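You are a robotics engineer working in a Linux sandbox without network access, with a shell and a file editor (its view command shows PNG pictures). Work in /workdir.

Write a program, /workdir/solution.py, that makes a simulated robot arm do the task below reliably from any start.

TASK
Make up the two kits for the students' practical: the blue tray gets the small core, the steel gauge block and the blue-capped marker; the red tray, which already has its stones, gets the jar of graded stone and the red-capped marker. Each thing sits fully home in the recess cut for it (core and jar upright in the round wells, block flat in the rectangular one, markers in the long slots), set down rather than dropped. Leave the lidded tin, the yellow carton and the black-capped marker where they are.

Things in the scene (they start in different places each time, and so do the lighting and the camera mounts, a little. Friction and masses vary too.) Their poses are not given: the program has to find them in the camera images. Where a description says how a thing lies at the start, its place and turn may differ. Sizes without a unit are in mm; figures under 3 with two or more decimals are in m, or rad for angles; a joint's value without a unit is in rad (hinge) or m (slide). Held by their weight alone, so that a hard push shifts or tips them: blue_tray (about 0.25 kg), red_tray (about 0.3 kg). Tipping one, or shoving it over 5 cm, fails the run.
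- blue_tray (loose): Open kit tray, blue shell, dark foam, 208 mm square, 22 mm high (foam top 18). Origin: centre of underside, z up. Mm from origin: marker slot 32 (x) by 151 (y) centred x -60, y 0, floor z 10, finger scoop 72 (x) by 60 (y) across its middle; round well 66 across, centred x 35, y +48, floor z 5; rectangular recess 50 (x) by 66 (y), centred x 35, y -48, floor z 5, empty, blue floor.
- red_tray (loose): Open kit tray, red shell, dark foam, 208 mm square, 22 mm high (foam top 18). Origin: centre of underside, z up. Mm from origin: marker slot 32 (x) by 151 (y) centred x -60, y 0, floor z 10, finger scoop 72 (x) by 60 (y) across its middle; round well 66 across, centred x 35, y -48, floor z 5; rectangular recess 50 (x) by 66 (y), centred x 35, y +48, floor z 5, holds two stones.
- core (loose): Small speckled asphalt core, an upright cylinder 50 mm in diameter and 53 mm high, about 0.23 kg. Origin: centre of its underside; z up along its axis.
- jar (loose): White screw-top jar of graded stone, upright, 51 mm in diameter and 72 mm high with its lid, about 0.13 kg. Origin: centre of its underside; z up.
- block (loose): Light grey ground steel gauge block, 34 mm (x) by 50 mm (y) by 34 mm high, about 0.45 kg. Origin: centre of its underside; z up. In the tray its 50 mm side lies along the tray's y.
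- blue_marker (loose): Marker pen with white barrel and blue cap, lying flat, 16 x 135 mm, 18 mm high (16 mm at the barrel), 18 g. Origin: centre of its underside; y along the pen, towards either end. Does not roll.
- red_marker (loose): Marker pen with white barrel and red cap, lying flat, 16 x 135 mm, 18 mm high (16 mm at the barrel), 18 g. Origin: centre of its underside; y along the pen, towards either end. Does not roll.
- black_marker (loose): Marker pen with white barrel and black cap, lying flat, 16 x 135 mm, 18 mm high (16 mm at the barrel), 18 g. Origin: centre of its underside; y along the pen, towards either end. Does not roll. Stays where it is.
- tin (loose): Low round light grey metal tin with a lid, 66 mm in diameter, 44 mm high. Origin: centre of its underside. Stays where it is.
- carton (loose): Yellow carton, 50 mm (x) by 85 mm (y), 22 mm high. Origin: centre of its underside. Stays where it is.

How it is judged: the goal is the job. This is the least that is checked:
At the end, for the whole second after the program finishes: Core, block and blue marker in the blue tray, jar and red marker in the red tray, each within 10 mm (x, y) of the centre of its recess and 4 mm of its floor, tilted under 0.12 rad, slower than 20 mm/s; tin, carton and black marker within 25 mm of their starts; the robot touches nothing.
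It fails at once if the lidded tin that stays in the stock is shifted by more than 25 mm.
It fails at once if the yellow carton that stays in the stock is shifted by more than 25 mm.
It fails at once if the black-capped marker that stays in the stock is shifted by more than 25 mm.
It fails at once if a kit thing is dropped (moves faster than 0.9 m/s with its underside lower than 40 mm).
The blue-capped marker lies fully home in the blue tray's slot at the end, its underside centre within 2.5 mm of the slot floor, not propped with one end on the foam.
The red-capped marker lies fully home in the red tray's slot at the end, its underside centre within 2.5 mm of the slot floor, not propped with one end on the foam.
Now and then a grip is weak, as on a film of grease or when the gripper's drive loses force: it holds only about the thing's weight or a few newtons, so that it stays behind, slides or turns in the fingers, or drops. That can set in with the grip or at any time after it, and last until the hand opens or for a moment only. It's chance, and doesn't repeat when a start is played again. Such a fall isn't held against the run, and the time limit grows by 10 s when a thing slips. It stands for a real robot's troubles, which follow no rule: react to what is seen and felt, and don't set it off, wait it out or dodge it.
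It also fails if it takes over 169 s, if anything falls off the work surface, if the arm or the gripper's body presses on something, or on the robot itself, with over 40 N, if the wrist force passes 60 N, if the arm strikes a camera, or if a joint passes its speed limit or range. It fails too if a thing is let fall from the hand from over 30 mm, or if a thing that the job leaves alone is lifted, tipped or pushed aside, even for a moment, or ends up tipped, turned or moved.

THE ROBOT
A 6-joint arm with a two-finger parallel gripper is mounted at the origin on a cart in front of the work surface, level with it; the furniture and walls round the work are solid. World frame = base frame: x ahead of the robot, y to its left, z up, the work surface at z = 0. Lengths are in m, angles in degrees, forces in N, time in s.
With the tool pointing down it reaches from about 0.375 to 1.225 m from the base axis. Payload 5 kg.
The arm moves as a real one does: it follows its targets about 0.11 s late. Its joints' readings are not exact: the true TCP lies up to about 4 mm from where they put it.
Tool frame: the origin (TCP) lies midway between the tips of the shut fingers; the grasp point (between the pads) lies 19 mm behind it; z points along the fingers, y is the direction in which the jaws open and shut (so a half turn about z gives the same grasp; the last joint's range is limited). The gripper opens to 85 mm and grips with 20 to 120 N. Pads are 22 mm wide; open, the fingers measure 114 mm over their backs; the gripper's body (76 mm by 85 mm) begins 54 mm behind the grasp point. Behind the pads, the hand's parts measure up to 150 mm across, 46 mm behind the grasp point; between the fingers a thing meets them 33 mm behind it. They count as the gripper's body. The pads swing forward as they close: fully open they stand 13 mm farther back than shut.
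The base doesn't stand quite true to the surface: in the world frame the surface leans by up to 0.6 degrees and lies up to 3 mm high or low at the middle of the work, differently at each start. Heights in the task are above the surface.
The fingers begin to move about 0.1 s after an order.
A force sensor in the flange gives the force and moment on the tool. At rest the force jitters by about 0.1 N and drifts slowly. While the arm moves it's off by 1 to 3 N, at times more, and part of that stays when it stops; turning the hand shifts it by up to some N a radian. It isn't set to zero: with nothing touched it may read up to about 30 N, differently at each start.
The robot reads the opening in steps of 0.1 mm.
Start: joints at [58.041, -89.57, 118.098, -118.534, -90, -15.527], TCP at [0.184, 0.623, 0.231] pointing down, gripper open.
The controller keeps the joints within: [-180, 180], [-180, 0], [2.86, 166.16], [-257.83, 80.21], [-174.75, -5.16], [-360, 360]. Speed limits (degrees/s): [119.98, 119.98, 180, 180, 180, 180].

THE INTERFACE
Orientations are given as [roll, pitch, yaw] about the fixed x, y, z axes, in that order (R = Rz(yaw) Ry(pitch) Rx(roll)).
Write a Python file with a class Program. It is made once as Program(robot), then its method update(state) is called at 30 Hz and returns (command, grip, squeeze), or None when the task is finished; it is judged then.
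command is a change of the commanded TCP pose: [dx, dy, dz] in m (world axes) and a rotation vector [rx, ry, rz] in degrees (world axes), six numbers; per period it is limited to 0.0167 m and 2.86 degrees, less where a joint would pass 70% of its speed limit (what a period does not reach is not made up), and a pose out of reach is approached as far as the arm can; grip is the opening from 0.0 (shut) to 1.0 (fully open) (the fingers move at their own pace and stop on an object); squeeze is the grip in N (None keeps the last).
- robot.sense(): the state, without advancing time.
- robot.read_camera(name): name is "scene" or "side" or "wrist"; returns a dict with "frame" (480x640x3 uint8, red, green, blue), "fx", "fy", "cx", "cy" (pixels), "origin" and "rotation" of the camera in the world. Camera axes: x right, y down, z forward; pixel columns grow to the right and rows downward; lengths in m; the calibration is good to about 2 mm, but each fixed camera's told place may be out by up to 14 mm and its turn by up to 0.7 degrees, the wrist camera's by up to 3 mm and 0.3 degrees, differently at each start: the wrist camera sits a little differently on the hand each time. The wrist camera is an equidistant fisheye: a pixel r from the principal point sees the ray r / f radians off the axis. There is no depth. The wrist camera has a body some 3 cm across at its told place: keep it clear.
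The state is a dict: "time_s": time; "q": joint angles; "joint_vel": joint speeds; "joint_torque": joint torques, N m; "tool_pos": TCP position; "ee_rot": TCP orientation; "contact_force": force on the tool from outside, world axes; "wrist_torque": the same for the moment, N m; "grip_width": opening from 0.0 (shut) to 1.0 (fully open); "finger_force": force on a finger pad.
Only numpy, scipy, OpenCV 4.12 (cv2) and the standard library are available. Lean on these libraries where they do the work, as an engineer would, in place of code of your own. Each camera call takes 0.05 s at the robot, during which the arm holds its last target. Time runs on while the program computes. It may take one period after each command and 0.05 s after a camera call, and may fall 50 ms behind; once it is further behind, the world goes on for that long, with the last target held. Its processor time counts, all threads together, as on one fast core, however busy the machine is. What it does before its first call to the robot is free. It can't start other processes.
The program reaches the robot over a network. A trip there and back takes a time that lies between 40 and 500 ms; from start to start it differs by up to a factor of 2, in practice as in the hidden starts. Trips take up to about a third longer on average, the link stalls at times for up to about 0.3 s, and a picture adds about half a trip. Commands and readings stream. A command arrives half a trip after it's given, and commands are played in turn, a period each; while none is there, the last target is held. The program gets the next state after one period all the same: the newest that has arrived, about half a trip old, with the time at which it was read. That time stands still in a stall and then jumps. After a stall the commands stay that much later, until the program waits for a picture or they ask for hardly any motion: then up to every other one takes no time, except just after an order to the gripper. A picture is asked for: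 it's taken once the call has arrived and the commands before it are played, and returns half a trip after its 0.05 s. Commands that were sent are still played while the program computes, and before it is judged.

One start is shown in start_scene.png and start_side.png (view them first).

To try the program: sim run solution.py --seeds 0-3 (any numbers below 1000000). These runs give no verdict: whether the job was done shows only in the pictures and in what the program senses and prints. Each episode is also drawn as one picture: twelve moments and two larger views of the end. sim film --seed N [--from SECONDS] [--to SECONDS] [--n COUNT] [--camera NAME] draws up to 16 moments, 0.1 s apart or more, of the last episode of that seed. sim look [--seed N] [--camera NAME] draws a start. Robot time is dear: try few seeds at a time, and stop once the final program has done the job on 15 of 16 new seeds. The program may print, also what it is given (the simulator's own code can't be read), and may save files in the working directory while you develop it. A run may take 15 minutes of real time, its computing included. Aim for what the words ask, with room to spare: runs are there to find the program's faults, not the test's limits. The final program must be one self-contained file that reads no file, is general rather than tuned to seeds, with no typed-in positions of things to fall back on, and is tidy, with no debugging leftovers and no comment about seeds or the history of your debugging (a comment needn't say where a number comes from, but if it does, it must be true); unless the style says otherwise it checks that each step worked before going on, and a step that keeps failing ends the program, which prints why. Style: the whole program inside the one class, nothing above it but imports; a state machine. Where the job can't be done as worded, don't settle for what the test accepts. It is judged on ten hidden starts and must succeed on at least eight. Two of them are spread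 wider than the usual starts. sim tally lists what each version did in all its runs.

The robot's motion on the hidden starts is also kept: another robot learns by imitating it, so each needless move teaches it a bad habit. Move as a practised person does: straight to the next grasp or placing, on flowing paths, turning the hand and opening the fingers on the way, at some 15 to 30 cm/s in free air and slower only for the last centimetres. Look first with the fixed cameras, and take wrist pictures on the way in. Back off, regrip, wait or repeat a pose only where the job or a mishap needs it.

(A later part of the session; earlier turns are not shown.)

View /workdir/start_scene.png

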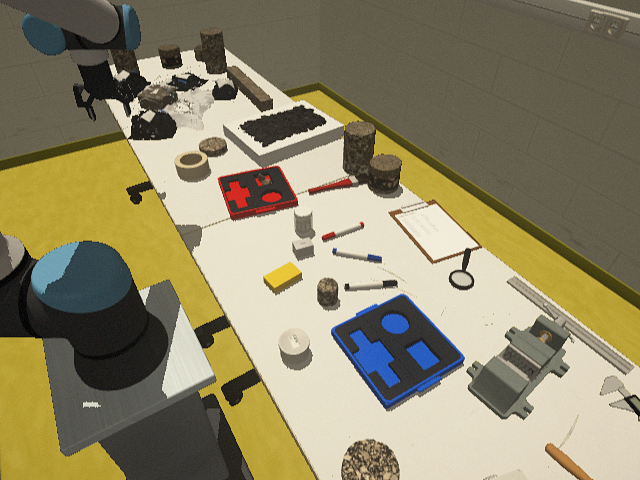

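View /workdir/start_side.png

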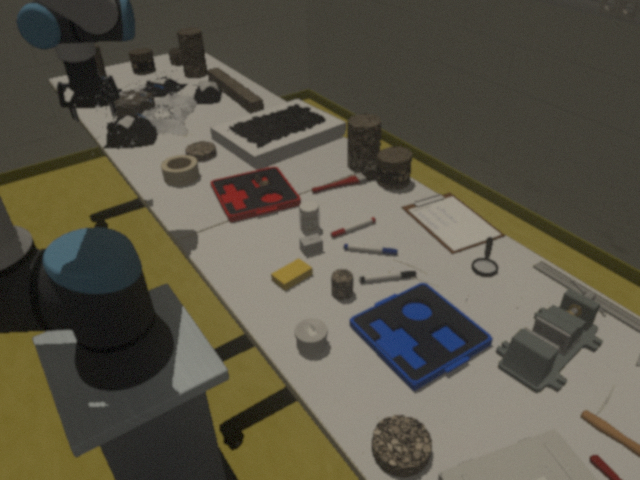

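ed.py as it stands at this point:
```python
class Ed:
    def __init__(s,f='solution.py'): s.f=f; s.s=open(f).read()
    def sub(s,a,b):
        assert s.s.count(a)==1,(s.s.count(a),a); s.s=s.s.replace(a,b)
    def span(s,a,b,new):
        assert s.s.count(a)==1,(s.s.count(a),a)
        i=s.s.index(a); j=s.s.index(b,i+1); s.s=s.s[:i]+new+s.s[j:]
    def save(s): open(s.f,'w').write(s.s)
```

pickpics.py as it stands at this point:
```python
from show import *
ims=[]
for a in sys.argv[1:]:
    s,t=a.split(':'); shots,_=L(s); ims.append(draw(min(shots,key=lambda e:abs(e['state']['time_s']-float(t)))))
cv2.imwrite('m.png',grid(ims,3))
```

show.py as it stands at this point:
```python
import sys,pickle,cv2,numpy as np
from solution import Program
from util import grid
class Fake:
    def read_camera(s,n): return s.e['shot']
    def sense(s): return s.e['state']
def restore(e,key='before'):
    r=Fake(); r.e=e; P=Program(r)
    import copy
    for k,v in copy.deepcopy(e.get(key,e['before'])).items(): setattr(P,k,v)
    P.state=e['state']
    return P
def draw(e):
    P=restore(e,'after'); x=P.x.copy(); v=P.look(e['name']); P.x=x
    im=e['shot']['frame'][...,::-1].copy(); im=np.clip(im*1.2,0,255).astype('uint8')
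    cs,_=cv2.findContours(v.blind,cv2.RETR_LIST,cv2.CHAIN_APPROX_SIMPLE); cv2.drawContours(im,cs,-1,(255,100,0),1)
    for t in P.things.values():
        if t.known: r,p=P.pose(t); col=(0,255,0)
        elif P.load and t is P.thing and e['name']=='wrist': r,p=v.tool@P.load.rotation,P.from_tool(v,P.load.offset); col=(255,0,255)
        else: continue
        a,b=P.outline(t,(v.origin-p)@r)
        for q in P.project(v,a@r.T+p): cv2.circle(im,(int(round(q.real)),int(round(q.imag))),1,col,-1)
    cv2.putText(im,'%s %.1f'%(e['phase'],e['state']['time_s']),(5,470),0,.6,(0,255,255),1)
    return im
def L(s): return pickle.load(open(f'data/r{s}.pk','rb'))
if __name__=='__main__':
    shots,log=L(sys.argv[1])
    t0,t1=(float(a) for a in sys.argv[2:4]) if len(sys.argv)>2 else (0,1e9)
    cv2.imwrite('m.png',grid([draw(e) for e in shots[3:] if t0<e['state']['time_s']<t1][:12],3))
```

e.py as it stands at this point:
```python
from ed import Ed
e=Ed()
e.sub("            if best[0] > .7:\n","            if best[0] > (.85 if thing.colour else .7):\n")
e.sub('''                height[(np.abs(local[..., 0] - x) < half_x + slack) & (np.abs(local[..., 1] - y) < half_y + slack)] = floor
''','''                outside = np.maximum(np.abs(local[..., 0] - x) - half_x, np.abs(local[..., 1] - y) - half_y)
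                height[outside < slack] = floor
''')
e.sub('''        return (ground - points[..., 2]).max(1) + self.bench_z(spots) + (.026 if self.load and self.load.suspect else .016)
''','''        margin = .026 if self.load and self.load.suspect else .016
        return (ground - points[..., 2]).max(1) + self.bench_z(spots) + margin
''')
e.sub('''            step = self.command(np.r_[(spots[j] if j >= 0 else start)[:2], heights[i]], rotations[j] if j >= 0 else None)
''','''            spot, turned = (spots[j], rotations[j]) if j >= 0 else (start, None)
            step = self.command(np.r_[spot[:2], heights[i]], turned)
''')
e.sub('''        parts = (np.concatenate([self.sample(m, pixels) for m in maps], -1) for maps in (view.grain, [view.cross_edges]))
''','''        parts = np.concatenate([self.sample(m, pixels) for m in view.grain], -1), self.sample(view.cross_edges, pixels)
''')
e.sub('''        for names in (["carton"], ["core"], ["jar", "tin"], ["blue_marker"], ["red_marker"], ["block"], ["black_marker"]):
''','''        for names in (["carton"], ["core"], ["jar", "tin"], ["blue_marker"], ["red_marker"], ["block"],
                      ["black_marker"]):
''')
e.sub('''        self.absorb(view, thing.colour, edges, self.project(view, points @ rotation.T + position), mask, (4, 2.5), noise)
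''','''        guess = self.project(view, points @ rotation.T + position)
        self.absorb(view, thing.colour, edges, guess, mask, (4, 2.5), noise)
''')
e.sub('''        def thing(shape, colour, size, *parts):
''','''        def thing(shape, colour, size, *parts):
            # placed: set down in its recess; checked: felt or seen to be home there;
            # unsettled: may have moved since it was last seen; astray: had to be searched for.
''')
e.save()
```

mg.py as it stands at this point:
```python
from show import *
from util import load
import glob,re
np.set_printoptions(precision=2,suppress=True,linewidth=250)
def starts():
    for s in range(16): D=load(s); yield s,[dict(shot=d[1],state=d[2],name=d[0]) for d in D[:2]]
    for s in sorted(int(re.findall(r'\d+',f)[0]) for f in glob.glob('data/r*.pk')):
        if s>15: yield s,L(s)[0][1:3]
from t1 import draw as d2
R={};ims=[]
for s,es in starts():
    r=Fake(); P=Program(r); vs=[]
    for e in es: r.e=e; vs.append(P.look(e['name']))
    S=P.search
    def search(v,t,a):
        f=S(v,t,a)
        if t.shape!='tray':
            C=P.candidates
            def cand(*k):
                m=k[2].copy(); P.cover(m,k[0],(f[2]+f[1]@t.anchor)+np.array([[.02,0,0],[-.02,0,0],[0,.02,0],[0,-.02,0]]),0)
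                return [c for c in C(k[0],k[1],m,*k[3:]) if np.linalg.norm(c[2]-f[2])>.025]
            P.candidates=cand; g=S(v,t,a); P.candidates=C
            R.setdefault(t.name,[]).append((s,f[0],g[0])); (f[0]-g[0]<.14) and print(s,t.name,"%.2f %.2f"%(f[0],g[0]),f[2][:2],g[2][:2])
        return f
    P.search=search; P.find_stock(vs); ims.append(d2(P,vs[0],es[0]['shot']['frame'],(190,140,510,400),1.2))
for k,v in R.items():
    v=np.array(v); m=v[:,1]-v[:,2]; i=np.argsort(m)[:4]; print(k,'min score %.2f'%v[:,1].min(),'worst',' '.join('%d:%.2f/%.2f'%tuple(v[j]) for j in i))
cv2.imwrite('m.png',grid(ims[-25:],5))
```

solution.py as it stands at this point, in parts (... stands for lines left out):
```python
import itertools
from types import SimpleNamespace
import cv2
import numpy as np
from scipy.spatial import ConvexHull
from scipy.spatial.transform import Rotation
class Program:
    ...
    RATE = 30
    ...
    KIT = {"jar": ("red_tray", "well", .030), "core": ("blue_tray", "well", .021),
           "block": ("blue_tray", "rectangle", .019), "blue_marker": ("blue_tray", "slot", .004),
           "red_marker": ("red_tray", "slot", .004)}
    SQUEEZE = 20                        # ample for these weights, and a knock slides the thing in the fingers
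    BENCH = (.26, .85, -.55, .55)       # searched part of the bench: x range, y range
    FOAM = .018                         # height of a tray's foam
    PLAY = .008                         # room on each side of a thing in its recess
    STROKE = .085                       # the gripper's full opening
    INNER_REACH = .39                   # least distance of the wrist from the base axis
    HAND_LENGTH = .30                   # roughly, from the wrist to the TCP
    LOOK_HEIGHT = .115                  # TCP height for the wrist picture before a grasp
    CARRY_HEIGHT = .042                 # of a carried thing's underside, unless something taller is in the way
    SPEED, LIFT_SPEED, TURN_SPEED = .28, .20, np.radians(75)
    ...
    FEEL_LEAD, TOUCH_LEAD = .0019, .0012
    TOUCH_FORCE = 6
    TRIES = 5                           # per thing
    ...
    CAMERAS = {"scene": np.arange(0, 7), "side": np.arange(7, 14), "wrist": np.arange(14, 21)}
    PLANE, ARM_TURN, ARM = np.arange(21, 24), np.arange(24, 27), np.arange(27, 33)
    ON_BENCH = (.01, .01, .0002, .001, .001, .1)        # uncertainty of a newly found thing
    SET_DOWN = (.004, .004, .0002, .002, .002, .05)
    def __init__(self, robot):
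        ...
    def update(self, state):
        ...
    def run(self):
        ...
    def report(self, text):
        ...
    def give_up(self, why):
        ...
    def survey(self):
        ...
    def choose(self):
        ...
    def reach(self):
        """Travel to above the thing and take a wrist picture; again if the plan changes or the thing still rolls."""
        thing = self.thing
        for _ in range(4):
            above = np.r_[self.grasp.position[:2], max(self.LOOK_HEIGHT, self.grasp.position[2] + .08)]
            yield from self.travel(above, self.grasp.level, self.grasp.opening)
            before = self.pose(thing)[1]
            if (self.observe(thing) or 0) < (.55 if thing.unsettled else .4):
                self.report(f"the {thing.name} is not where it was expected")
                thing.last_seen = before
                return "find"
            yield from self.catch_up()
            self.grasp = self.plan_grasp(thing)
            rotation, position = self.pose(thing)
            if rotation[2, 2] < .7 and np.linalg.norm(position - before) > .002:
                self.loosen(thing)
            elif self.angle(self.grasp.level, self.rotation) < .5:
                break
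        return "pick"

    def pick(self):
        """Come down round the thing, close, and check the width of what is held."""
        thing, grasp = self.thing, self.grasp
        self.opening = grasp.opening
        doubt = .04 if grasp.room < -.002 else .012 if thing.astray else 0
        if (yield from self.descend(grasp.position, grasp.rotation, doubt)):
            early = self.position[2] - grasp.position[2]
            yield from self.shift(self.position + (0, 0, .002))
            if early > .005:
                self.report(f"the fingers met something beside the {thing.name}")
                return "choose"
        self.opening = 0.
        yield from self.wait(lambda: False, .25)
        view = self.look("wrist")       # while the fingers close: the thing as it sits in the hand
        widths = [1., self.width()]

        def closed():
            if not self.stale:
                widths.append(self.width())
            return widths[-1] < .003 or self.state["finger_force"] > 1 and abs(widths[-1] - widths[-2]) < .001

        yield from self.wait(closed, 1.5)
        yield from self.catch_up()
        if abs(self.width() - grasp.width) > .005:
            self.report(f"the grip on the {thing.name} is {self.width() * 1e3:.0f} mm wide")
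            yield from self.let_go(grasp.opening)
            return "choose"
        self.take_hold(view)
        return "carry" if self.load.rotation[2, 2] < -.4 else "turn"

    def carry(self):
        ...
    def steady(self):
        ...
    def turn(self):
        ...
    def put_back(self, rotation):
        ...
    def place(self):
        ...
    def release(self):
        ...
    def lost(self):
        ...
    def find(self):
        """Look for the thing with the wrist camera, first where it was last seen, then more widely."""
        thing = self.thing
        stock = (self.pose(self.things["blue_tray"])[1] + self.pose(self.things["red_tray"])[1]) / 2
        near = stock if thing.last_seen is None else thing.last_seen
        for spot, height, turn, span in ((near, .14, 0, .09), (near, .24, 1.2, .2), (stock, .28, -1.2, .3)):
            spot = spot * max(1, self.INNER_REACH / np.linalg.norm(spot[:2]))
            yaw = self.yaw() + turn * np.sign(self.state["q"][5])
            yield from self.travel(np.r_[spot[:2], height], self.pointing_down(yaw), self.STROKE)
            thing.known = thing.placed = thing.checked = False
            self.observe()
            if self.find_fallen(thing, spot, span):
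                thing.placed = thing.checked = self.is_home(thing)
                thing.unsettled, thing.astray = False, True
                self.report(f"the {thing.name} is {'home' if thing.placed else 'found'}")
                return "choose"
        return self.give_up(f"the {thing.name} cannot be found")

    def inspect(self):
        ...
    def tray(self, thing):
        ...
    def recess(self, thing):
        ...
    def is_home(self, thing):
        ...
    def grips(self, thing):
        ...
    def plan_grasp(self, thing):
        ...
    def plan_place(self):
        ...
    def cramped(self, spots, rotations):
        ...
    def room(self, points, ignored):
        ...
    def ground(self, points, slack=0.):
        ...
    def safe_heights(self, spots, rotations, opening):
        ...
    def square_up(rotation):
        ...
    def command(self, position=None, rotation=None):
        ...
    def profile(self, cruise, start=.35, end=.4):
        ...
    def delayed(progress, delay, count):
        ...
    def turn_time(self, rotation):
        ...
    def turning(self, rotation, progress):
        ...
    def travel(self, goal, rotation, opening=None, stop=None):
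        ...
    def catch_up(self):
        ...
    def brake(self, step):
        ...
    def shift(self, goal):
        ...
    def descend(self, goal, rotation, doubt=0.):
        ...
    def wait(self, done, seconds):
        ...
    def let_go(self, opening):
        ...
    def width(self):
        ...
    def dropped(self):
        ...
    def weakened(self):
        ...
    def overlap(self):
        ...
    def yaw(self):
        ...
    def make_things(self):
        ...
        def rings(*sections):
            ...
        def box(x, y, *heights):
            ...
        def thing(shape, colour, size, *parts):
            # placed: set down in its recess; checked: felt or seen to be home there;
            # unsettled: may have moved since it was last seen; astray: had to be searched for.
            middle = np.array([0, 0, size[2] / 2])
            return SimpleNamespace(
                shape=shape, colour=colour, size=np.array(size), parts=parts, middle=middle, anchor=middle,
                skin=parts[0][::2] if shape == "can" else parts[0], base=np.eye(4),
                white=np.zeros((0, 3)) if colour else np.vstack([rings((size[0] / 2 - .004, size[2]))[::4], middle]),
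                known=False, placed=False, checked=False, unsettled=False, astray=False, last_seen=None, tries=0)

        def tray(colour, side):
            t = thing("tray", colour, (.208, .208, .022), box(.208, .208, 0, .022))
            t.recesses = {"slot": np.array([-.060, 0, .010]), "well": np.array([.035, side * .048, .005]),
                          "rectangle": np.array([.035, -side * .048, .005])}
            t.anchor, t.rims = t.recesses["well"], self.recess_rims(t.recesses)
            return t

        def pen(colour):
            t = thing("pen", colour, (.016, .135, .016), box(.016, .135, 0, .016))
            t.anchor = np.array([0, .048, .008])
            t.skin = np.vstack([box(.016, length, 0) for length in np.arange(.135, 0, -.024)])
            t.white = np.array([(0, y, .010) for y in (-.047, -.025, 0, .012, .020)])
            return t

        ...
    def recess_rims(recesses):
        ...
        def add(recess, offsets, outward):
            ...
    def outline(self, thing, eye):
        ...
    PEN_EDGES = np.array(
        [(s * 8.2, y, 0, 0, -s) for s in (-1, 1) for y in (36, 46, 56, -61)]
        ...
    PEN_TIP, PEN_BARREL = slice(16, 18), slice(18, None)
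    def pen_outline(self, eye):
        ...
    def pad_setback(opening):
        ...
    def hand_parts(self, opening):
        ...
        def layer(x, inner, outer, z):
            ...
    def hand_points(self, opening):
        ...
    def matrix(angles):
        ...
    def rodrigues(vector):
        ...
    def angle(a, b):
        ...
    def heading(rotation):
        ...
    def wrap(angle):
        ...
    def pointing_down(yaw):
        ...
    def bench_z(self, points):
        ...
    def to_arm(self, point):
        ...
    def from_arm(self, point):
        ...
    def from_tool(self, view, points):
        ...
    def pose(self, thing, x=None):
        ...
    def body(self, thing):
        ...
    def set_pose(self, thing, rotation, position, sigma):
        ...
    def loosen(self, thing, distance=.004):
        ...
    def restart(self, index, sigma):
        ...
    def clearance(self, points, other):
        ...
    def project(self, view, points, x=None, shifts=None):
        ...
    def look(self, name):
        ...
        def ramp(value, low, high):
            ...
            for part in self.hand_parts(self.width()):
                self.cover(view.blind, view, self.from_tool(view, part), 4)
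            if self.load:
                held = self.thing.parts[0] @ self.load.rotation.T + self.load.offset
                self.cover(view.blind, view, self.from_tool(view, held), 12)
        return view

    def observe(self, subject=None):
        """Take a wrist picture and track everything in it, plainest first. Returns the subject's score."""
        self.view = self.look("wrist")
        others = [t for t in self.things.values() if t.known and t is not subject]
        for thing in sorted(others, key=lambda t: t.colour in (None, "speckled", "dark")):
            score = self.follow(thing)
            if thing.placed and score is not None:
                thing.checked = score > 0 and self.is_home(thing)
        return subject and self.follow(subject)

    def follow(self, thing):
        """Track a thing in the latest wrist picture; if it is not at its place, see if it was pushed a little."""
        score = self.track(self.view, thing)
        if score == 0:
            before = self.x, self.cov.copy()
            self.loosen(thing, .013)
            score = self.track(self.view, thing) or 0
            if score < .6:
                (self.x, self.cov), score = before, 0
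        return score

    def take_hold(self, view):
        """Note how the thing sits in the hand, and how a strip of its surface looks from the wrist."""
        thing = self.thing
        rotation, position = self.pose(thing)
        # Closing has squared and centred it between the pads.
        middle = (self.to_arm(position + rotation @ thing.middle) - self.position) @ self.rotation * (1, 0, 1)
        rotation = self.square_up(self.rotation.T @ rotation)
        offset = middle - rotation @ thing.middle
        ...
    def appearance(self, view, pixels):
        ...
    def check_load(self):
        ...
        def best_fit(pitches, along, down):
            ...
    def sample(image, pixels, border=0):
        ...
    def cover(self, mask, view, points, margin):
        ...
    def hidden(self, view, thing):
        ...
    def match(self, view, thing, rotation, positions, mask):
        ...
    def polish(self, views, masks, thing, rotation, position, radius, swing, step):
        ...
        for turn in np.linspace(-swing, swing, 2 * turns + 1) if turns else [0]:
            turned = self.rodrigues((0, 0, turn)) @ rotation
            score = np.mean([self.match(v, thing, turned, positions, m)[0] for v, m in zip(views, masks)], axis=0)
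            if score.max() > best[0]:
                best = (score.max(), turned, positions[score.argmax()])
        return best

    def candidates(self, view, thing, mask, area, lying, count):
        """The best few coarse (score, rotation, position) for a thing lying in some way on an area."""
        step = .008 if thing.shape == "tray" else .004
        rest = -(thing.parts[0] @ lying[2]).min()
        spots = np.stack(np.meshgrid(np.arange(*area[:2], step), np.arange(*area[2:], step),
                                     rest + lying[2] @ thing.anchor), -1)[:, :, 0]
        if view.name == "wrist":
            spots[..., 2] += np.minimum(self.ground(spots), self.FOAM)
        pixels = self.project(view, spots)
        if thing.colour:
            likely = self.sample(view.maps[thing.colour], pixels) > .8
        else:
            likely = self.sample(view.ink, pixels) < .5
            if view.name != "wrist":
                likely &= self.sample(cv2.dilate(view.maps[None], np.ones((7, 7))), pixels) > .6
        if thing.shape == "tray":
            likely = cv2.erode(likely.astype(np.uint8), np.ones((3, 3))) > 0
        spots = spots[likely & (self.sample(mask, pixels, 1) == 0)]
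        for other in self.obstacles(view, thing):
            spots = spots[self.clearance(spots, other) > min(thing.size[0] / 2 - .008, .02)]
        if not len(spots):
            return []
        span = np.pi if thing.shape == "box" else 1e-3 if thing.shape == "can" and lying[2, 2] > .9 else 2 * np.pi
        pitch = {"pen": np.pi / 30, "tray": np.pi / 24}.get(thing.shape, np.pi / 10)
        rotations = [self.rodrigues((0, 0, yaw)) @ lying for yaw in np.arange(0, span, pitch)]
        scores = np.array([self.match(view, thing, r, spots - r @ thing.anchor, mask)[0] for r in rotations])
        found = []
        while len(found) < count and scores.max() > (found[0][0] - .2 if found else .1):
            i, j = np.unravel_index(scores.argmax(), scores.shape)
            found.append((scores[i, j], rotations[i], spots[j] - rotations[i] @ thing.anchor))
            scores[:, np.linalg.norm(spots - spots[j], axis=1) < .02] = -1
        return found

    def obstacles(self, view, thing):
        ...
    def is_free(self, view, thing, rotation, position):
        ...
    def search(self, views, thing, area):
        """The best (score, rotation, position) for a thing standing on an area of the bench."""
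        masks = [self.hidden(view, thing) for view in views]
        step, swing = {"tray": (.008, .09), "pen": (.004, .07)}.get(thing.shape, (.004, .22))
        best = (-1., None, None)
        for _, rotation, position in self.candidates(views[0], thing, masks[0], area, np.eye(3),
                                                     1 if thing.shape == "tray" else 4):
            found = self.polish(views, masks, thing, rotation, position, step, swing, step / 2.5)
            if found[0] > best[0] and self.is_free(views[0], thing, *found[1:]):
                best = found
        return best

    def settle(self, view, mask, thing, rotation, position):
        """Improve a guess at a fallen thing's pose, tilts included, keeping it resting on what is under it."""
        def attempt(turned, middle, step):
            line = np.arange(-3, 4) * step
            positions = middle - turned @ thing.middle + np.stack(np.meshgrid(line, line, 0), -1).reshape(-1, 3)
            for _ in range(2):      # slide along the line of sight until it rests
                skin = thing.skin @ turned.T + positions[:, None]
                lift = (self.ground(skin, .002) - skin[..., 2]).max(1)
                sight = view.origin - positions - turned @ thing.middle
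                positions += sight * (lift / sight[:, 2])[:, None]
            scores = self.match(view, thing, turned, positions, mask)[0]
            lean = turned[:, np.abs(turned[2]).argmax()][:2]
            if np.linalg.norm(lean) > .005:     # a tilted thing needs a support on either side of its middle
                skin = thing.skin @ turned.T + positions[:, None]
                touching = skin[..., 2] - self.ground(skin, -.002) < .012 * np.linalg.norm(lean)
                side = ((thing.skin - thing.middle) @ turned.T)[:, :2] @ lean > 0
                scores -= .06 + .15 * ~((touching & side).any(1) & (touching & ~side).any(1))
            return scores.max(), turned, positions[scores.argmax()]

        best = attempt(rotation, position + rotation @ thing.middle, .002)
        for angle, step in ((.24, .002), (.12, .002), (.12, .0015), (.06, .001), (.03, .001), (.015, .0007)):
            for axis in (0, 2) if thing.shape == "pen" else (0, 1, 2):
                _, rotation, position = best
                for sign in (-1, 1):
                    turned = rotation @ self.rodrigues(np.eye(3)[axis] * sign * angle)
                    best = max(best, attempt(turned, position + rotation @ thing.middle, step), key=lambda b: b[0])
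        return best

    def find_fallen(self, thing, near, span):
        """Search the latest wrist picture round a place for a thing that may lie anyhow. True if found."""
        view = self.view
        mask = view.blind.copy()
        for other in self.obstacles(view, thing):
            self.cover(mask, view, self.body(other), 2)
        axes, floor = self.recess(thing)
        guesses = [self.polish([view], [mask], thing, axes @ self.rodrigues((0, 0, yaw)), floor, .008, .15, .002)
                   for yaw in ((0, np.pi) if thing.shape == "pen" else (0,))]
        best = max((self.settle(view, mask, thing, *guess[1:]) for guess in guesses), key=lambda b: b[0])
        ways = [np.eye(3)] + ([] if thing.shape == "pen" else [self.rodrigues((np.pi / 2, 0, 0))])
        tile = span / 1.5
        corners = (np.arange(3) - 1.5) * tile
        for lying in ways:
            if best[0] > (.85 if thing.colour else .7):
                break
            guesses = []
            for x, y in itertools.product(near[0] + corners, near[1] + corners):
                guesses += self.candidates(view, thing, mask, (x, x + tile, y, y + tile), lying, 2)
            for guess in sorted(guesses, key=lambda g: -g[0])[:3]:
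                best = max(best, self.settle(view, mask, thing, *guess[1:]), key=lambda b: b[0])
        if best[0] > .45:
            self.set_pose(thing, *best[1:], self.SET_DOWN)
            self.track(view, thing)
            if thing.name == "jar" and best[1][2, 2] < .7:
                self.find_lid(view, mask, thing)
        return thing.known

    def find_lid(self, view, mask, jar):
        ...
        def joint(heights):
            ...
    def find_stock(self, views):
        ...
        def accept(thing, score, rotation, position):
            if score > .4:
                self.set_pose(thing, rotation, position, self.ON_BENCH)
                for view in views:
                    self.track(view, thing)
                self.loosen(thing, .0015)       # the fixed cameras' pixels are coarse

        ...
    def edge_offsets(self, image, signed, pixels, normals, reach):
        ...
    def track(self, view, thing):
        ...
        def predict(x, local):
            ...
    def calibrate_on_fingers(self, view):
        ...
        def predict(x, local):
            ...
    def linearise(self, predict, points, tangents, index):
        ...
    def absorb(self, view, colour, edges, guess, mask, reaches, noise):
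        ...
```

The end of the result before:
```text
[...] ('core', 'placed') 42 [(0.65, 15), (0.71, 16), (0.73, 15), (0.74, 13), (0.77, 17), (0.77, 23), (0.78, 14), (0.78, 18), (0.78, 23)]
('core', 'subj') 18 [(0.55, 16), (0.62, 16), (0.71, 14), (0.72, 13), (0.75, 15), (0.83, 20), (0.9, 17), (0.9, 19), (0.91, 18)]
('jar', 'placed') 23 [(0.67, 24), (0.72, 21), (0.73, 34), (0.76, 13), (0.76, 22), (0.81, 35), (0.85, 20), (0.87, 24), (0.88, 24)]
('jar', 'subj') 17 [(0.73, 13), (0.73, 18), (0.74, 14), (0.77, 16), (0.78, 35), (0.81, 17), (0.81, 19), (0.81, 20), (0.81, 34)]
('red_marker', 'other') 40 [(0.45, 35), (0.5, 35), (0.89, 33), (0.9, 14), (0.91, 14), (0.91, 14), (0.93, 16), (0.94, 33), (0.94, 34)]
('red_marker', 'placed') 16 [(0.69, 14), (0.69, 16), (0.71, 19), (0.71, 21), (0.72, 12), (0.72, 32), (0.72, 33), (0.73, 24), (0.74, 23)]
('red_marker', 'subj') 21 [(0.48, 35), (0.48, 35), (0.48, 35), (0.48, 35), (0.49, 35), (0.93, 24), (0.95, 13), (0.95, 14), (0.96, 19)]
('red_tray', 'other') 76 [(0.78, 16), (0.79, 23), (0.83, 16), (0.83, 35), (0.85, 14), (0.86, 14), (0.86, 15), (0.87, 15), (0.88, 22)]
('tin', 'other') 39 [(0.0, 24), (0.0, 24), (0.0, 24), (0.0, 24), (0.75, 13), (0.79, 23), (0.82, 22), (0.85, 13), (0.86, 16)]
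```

```bash
cd /workdir && export OMP_NUM_THREADS=1 OPENBLAS_NUM_THREADS=1; cat > e.py <<'E'
from ed import Ed
e=Ed()
e.sub('''        return subject and self.follow(subject)
''','''        score = subject and self.follow(subject)
        for pen in (t for t in self.things.values() if t.shape == "pen" and t.doubted):
            better = self.look_again(pen)
            score = better if better and pen is subject else score
        return score

    def look_again(self, pen):
        """Search the latest wrist picture for a marker that the fixed cameras saw poorly; the score if found."""
        score, rotation, position = self.search([self.view], pen, self.BENCH)
        if score < .7:
            return None
        pen.doubted = False
        self.set_pose(pen, rotation, position, self.SET_DOWN)
        return self.track(self.view, pen)
''')
e.sub('''            if score > .4:
                self.set_pose(thing, rotation, position, self.ON_BENCH)
''','''            thing.doubted = score < .6
            if score > .4:
                self.set_pose(thing, rotation, position, self.ON_BENCH)
''')
e.sub('''            # placed: set down in its recess; checked: felt or seen to be home there;
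''','''            # doubted: seen poorly so far; placed: set down in its recess; checked: felt or seen to be home;
''')
e.sub('''known=False, placed=False, checked=False, unsettled=False, astray=False, last_seen=None, tries=0)''',
'''known=False, doubted=False, placed=False, checked=False, unsettled=False, astray=False,
                last_seen=None, tries=0)''')
e.sub("middle=middle, anchor=middle,","middle=middle, anchors=[middle],")
e.sub('''t.anchor, t.rims = t.recesses["well"],''','''t.anchors, t.rims = [t.recesses["well"]],''')
e.sub('''t.anchor = np.array([0, .048, .008])''','''t.anchors = np.array([(0, .048, .008), (0, -.061, .008)])       # cap and end plug''')
e.sub('''    def candidates(self, view, thing, mask, area, lying, count):
        """The best few coarse (score, rotation, position) for a thing lying in some way on an area."""
''','''    def candidates(self, view, thing, anchor, mask, area, lying, count):
        """The best few coarse (score, rotation, position) for a thing lying in some way on an area.

        Only places where the anchor, a point of the thing, shows in the right colour are tried.
        """
''')
e.s=e.s.replace("@ thing.anchor","@ anchor")
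e.span('''        for _, rotation, position in self.candidates(views[0]''','''    def settle(''','''        count = 1 if thing.shape == "tray" else 4
        for anchor in thing.anchors:
            for _, rotation, position in self.candidates(views[0], thing, anchor, masks[0], area, np.eye(3), count):
                found = self.polish(views, masks, thing, rotation, position, step, swing, step / 2.5)
                if found[0] > best[0] and self.is_free(views[0], thing, *found[1:]):
                    best = found
            if best[0] > .6:
                break
        return best

''')
e.sub('''                guesses += self.candidates(view, thing, mask, (x, x + tile, y, y + tile), lying, 2)''',
'''                guesses += self.candidates(view, thing, thing.anchors[0], mask, (x, x + tile, y, y + tile), lying, 2)''')
e.save()
E
python3 e.py; sed -i 's/m=k\[2\].copy();.*/pass/; s/C(k\[0\],k\[1\],m,\*k\[3:\])/C(*k)/' mg.py; python3 mg.py; python3 pickpics.py 24:4 24:11 24:14 24:18 24:24 24:30; cp m.png m2.png; python3 mg.py >/dev/null
```

View /workdir/m2.png

View /workdir/m.png

```text
2 jar 0.54 0.50 [ 0.45 -0.  ] [0.37 0.05]
2 black_marker 0.81 0.69 [ 0.63 -0.13] [0.69 0.05]
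4 black_marker 0.60 0.56 [0.71 0.2 ] [ 0.67 -0.02]
11 tin 0.61 0.48 [0.41 0.01] [ 0.52 -0.16]
11 block 0.64 0.54 [ 0.54 -0.14] [ 0.75 -0.26]
12 black_marker 0.75 0.64 [0.64 0.14] [0.62 0.13]
14 black_marker 0.73 0.62 [0.73 0.  ] [0.86 0.07]
15 block 0.56 0.42 [0.63 0.04] [ 0.76 -0.25]
16 block 0.56 0.45 [ 0.66 -0.01] [ 0.77 -0.24]
20 tin 0.55 0.54 [ 0.44 -0.06] [ 0.68 -0.19]
21 tin 0.61 0.59 [0.57 0.11] [0.4  0.23]
22 red_marker 0.73 0.60 [0.68 0.04] [0.6  0.29]
23 block 0.57 0.49 [ 0.42 -0.08] [ 0.41 -0.12]
25 jar 0.57 0.47 [0.52 0.03] [ 0.56 -0.01]
25 block 0.56 0.52 [0.49 0.11] [ 0.75 -0.26]
25 black_marker 0.72 0.60 [0.63 0.1 ] [0.88 0.03]
30 tin 0.52 0.48 [ 0.59 -0.04] [0.84 0.43]
30 block 0.65 0.52 [0.46 0.15] [0.82 0.41]
31 black_marker 0.81 0.68 [ 0.67 -0.21] [0.7  0.07]
33 tin 0.61 0.48 [0.45 0.12] [ 0.74 -0.28]
34 jar 0.56 0.44 [ 0.53 -0.07] [ 0.73 -0.27]
35 red_marker 0.59 0.49 [0.61 0.28] [0.71 0.28]
carton min score 0.69 worst 10:0.69/-1.00 9:0.70/-1.00 22:0.72/-1.00 0:0.76/-1.00
core min score 0.72 worst 25:0.72/-1.00 10:0.82/-1.00 27:0.83/-1.00 11:0.85/-1.00
jar min score 0.47 worst 2:0.54/0.50 25:0.57/0.47 34:0.56/0.44 14:0.56/0.40
tin min score 0.52 worst 20:0.55/0.54 21:0.61/0.59 30:0.52/0.48 11:0.61/0.48
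blue_marker min score 0.56 worst 25:0.66/0.50 17:0.67/0.48 4:0.62/0.42 19:0.74/0.53
red_marker min score 0.59 worst 35:0.59/0.49 22:0.73/0.60 18:0.75/0.61 6:0.70/0.54
block min score 0.56 worst 25:0.56/0.52 23:0.57/0.49 11:0.64/0.54 16:0.56/0.45
black_marker min score 0.60 worst 4:0.60/0.56 14:0.73/0.62 12:0.75/0.64 25:0.72/0.60
```

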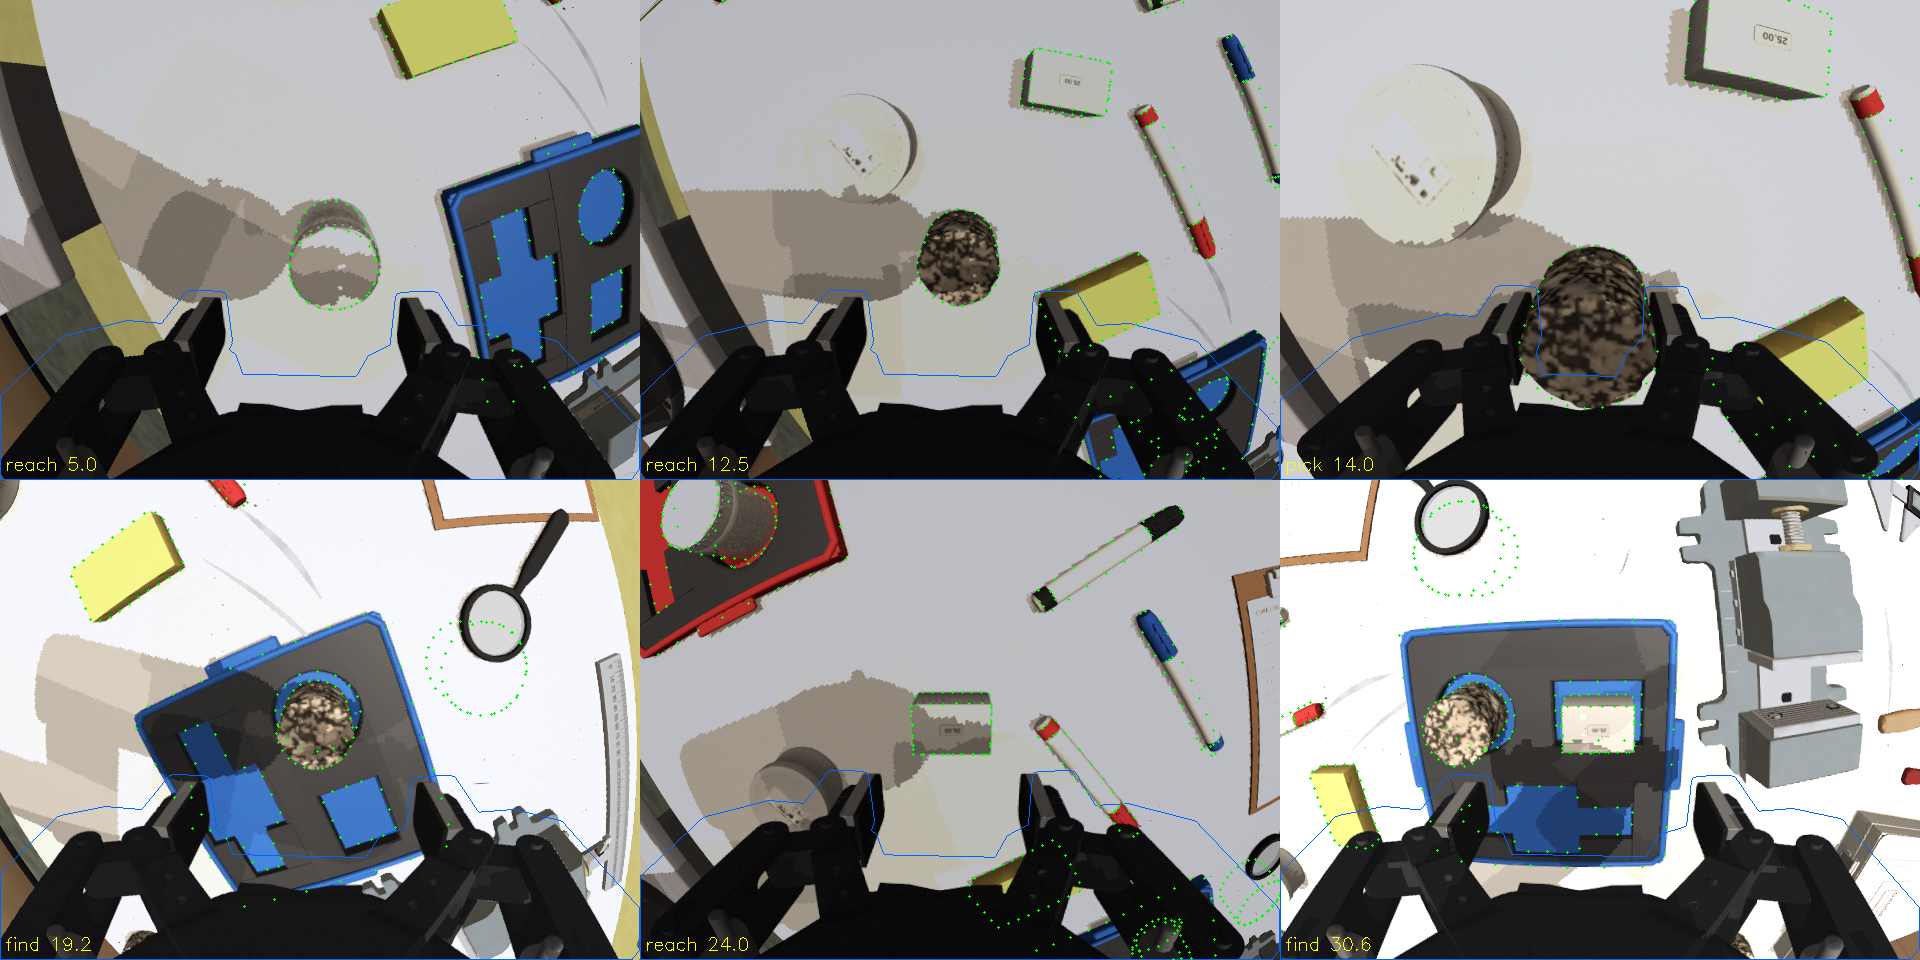

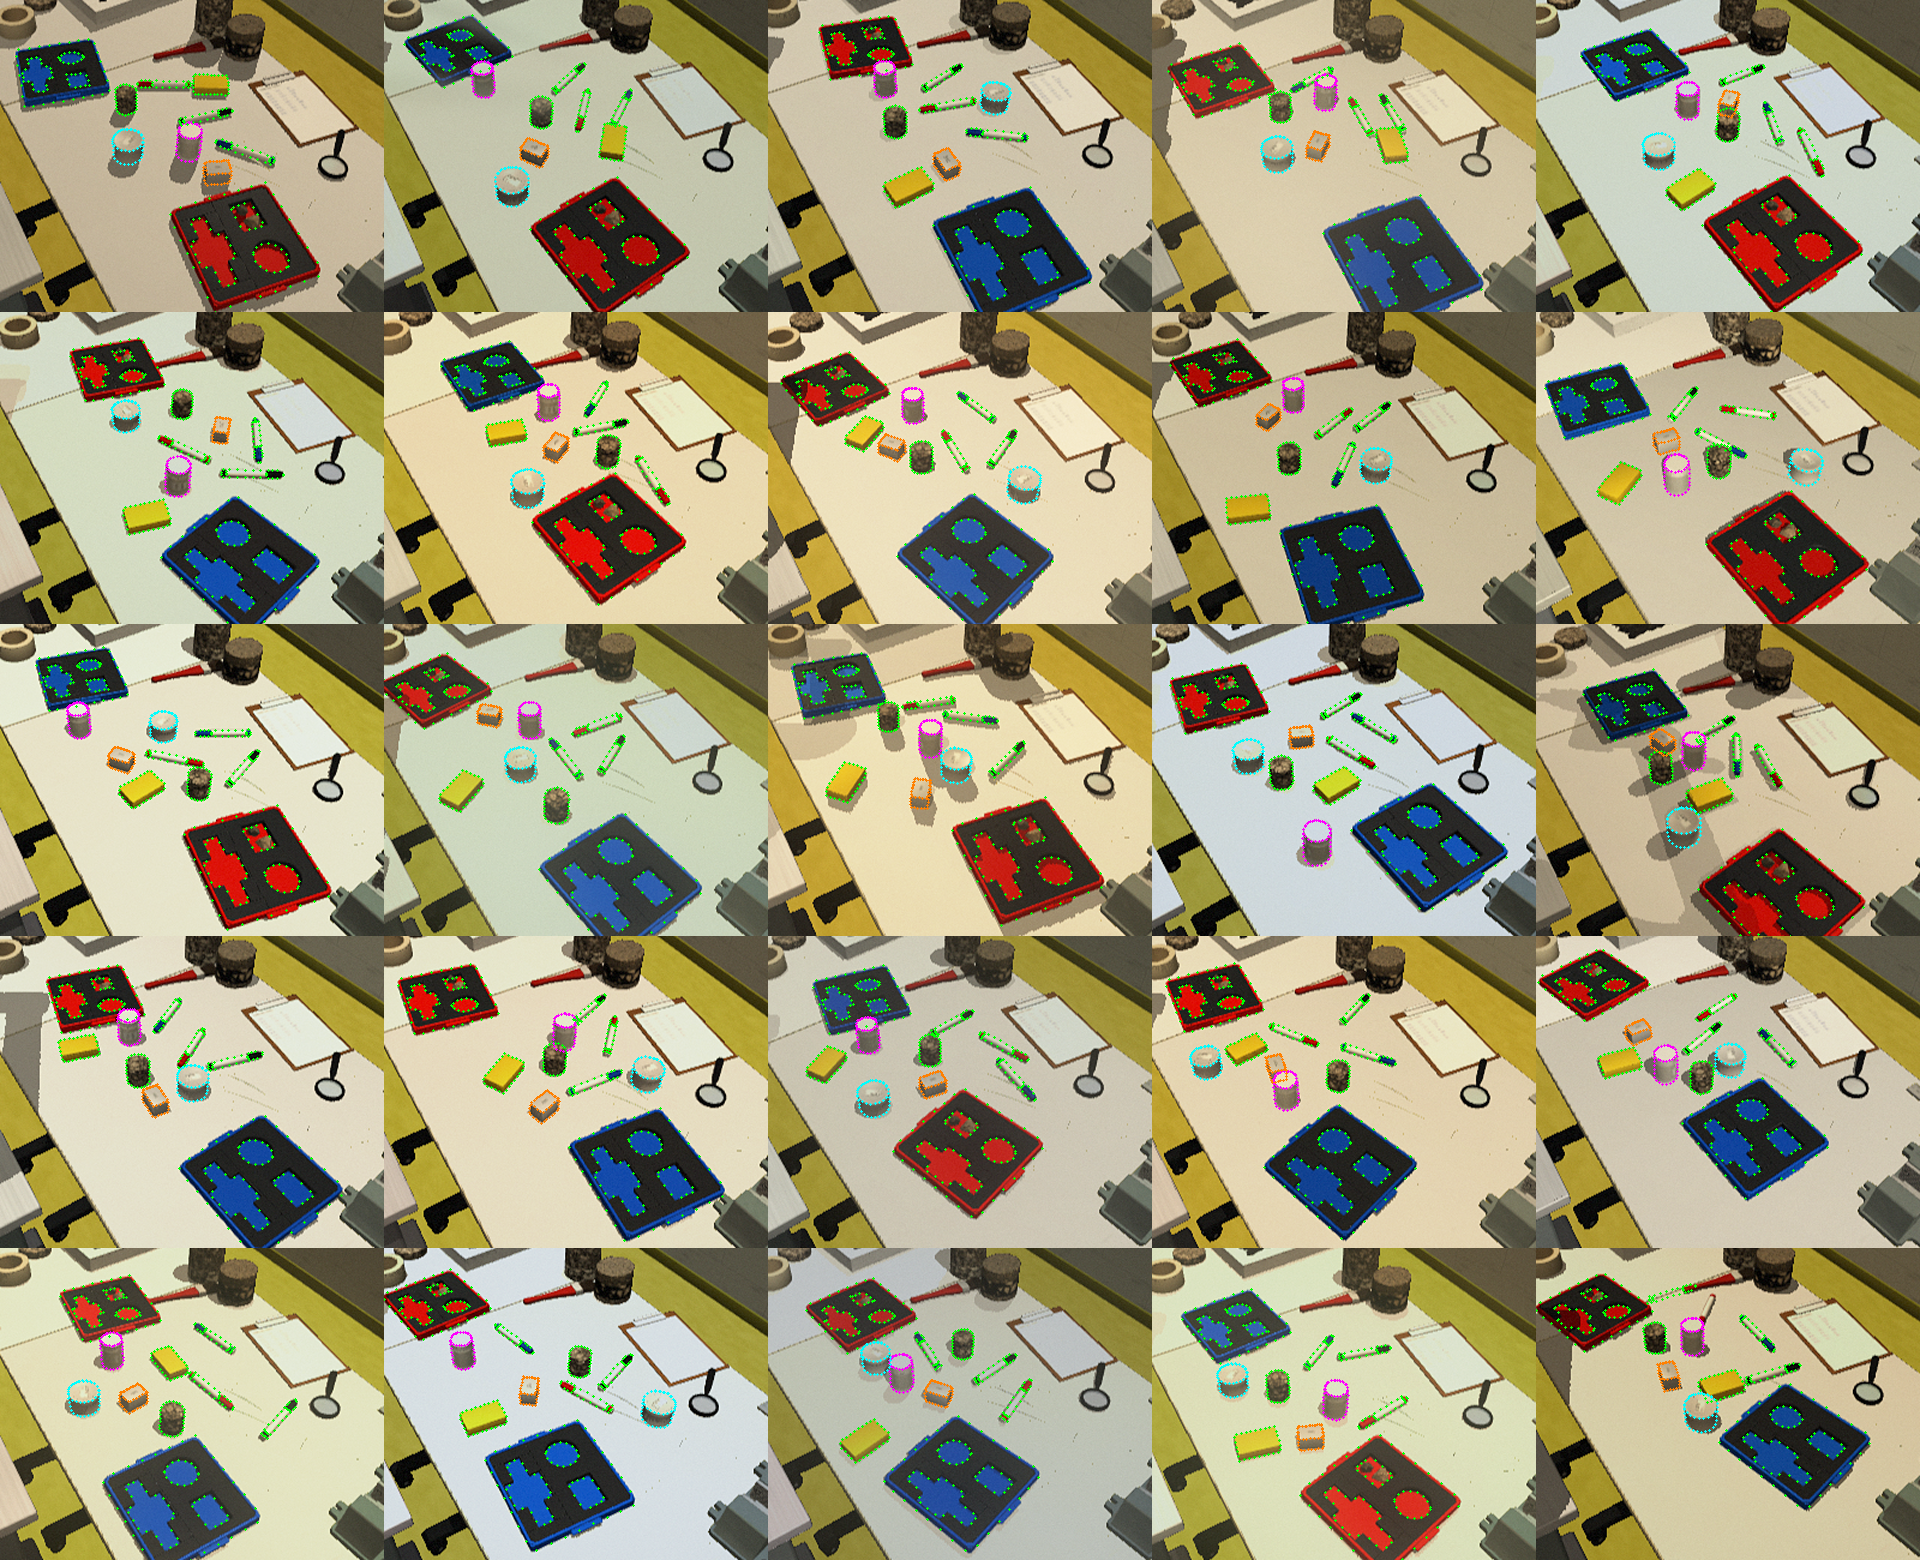

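```bash
cd /workdir && export OMP_NUM_THREADS=1 OPENBLAS_NUM_THREADS=1; cat > e.py <<'E'
from ed import Ed
e=Ed()
e.span('''    def observe(''','''    def follow(''','''    def observe(self, subject=None):
        """Take a wrist picture and track everything in it, plainest first. Returns the subject's score."""
        self.view = self.look("wrist")
        scores = {}
        for thing in sorted(self.things.values(), key=lambda t: (t is subject, t.colour in (None, "speckled", "dark"))):
            score = self.follow(thing) if thing.known else None
            if thing.placed and score is not None:
                thing.checked = score > 0 and self.is_home(thing)
            if thing.shape == "pen" and not thing.placed and (thing.known or not thing.tries):
                score = self.look_again(thing, score)
            scores[thing.name] = score
        return subject and scores[subject.name]

    def look_again(self, pen, score):
        """A marker may have been hidden from the fixed cameras: while it is in doubt, search each wrist picture."""
        pen.doubted = pen.doubted or not pen.known if score is None else score < .65
        if pen.doubted:
            better, rotation, position = self.search([self.view], pen, self.BENCH)
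            if better > max(.7, (score or 0) + .1):
                self.set_pose(pen, rotation, position, self.SET_DOWN)
                pen.doubted, score = False, self.track(self.view, pen)
        return score

''')
e.sub('''        pen.doubted = pen.doubted or not pen.known if score is None else score < .65
        if pen.doubted:
''','''        if score is not None:
            pen.doubted = score < .65
        if pen.doubted or not pen.known:
''')
e.sub('''            thing.doubted = score < .6
''','')
e.sub("< (.55 if thing.unsettled else .4):","< (.55 if thing.unsettled or thing.doubted else .4):")
e.sub('''            if rotation[2, 2] < .7 and np.linalg.norm(position - before) > .002:
                self.loosen(thing)
            elif self.angle(self.grasp.level, self.rotation) < .5:
                break
''','''            moved = np.linalg.norm(position - before)
            if rotation[2, 2] < .7 and moved > .002:
                self.loosen(thing)
            elif moved < .04 and self.angle(self.grasp.level, self.rotation) < .5:
                break
''')
e.sub('''        for spot, height, turn, span in ((near, .14, 0, .09), (near, .24, 1.2, .2), (stock, .28, -1.2, .3)):
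''','''        for spot, height, turn, span, need in ((near, .14, 0, .09, .62), (near, .24, 1.2, .2, .53),
                                               (stock, .28, -1.2, .3, .45)):
''')
e.sub("self.find_fallen(thing, spot, span):","self.find_fallen(thing, spot, span, need):")
e.sub('''    def find_fallen(self, thing, near, span):
        """Search the latest wrist picture round a place for a thing that may lie anyhow. True if found."""''',
'''    def find_fallen(self, thing, near, span, need):
        """Search the latest wrist picture round a place for a thing that may lie anyhow. True if it scores `need`."""''')
e.sub("        if best[0] > .45:\n","        if best[0] > need:\n")
e.sub('''            self.report(f"the grip on the {thing.name} is {self.width() * 1e3:.0f} mm wide")
            yield from self.let_go(grasp.opening)
            return "choose"
''','''            self.report(f"the grip on the {thing.name} is {self.width() * 1e3:.0f} mm wide")
            yield from self.let_go(grasp.opening)
            thing.last_seen = self.pose(thing)[1]
            return "find"
''')
e.sub('''            for _, rotation, position in self.candidates(views[0], thing, anchor, masks[0], area, np.eye(3), count):
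                found = self.polish(views, masks, thing, rotation, position, step, swing, step / 2.5)
                if found[0] > best[0] and self.is_free(views[0], thing, *found[1:]):
                    best = found
            if best[0] > .6:''','''            for _, rotation, position in self.candidates(views[0], thing, anchor, masks[0], area, np.eye(3), count):
                found = self.polish(views, masks, thing, rotation, position, step, swing, step / 2.5)
                if found[0] > best[0] and self.is_free(views[0], thing, *found[1:]):
                    best = found
            if best[0] > .65:''')
e.save()
E
python3 e.py; awk 'length>120{print FILENAME": "FNR": "length}' solution.py; cat > t9.py <<'P'
from show import *
import time
shots,_=L('35')
for e in shots[3:]:
    if 'after' not in e: continue
    P=restore(e); fresh=P.make_things()
    for n,t in P.things.items(): t.anchors=fresh[n].anchors; t.doubted=False
    v=P.view=P.look('wrist')
    for n in ('red_marker','blue_marker','black_marker'):
        t0=time.process_time(); f=P.search([v],P.things[n],P.BENCH); print('%.1f'%e['state']['time_s'],n,'%.2f'%f[0],f[2] is not None and np.round(f[2],3),np.round(P.pose(P.things[n])[1],3),'cpu %.2f'%(time.process_time()-t0))
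P
python3 t9.py
```

```text
4.4 red_marker 0.86 [0.646 0.178 0.   ] [0.607 0.279 0.   ] cpu 0.04
4.4 blue_marker 0.99 [0.708 0.041 0.   ] [ 0.698  0.032 -0.   ] cpu 0.04
4.4 black_marker 0.47 [ 0.791 -0.084  0.   ] [ 0.643 -0.096  0.   ] cpu 0.23
7.6 red_marker 0.59 [0.656 0.173 0.   ] [0.61  0.286 0.   ] cpu 0.18
7.6 blue_marker 0.33 [0.692 0.04  0.   ] [0.705 0.041 0.   ] cpu 0.05
7.6 black_marker 0.49 [0.649 0.169 0.   ] [ 0.647 -0.088  0.   ] cpu 0.10
11.0 red_marker 0.98 [0.649 0.177 0.   ] [0.612 0.29  0.   ] cpu 0.07
11.0 blue_marker 0.98 [0.705 0.04  0.   ] [0.705 0.041 0.   ] cpu 0.04
11.0 black_marker 0.64 [0.718 0.292 0.   ] [ 0.648 -0.087  0.   ] cpu 0.14
14.6 red_marker -1.00 False [0.612 0.29  0.   ] cpu 0.01
14.6 blue_marker 0.39 [ 0.599 -0.135  0.   ] [0.705 0.041 0.   ] cpu 0.09
14.6 black_marker 0.99 [ 0.652 -0.085  0.   ] [ 0.648 -0.087  0.   ] cpu 0.06
17.9 red_marker 0.50 [0.646 0.178 0.   ] [0.612 0.291 0.   ] cpu 0.06
17.9 blue_marker 0.97 [0.705 0.04  0.   ] [0.705 0.041 0.   ] cpu 0.04
17.9 black_marker 0.98 [ 0.653 -0.085  0.   ] [ 0.649 -0.085 -0.   ] cpu 0.05
21.5 red_marker -1.00 False [0.612 0.291 0.   ] cpu 0.02
21.5 blue_marker 0.44 [ 0.468 -0.22   0.   ] [ 0.705  0.041 -0.   ] cpu 0.17
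21.5 black_marker 0.51 [ 0.798 -0.207  0.   ] [ 0.65  -0.086  0.   ] cpu 0.16
25.1 red_marker 0.85 [0.645 0.177 0.   ] [0.613 0.291 0.   ] cpu 0.02
25.1 blue_marker 0.97 [0.704 0.041 0.   ] [ 0.705  0.041 -0.   ] cpu 0.02
25.1 black_marker 0.58 [0.649 0.18  0.   ] [ 0.649 -0.085  0.   ] cpu 0.10
28.7 red_marker -1.00 False [0.612 0.291 0.   ] cpu 0.01
28.7 blue_marker 0.50 [ 0.603 -0.134  0.   ] [ 0.704  0.041 -0.   ] cpu 0.12
28.7 black_marker 0.58 [ 0.652 -0.155  0.   ] [ 0.649 -0.085  0.   ] cpu 0.07
33.2 red_marker 0.99 [0.645 0.178 0.   ] [0.612 0.291 0.   ] cpu 0.05
33.2 blue_marker -1.00 False [ 0.508 -0.27   0.01 ] cpu 0.01
33.2 black_marker 0.63 [0.7   0.293 0.   ] [ 0.649 -0.085  0.   ] cpu 0.23
36.2 red_marker 0.98 [0.646 0.179 0.   ] [0.613 0.291 0.   ] cpu 0.05
36.2 blue_marker -1.00 False [ 0.508 -0.27   0.01 ] cpu 0.02
36.2 black_marker 0.62 [0.596 0.297 0.   ] [ 0.649 -0.085  0.   ] cpu 0.41
39.3 red_marker 0.99 [0.646 0.179 0.   ] [ 0.613  0.291 -0.   ] cpu 0.07
39.3 blue_marker -1.00 False [ 0.508 -0.27   0.01 ] cpu 0.02
39.3 black_marker 0.63 [0.698 0.293 0.   ] [ 0.649 -0.085  0.   ] cpu 0.39
42.4 red_marker 0.98 [0.646 0.179 0.   ] [ 0.613  0.291 -0.   ] cpu 0.07
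42.4 blue_marker -1.00 False [ 0.508 -0.27   0.01 ] cpu 0.02
42.4 black_marker 0.63 [0.698 0.293 0.   ] [ 0.649 -0.085  0.   ] cpu 0.37
45.5 red_marker 0.98 [0.646 0.179 0.   ] [ 0.613  0.29  -0.   ] cpu 0.09
45.5 blue_marker -1.00 False [ 0.508 -0.27   0.01 ] cpu 0.02
45.5 black_marker 0.62 [0.701 0.293 0.   ] [ 0.649 -0.086  0.   ] cpu 0.41
```

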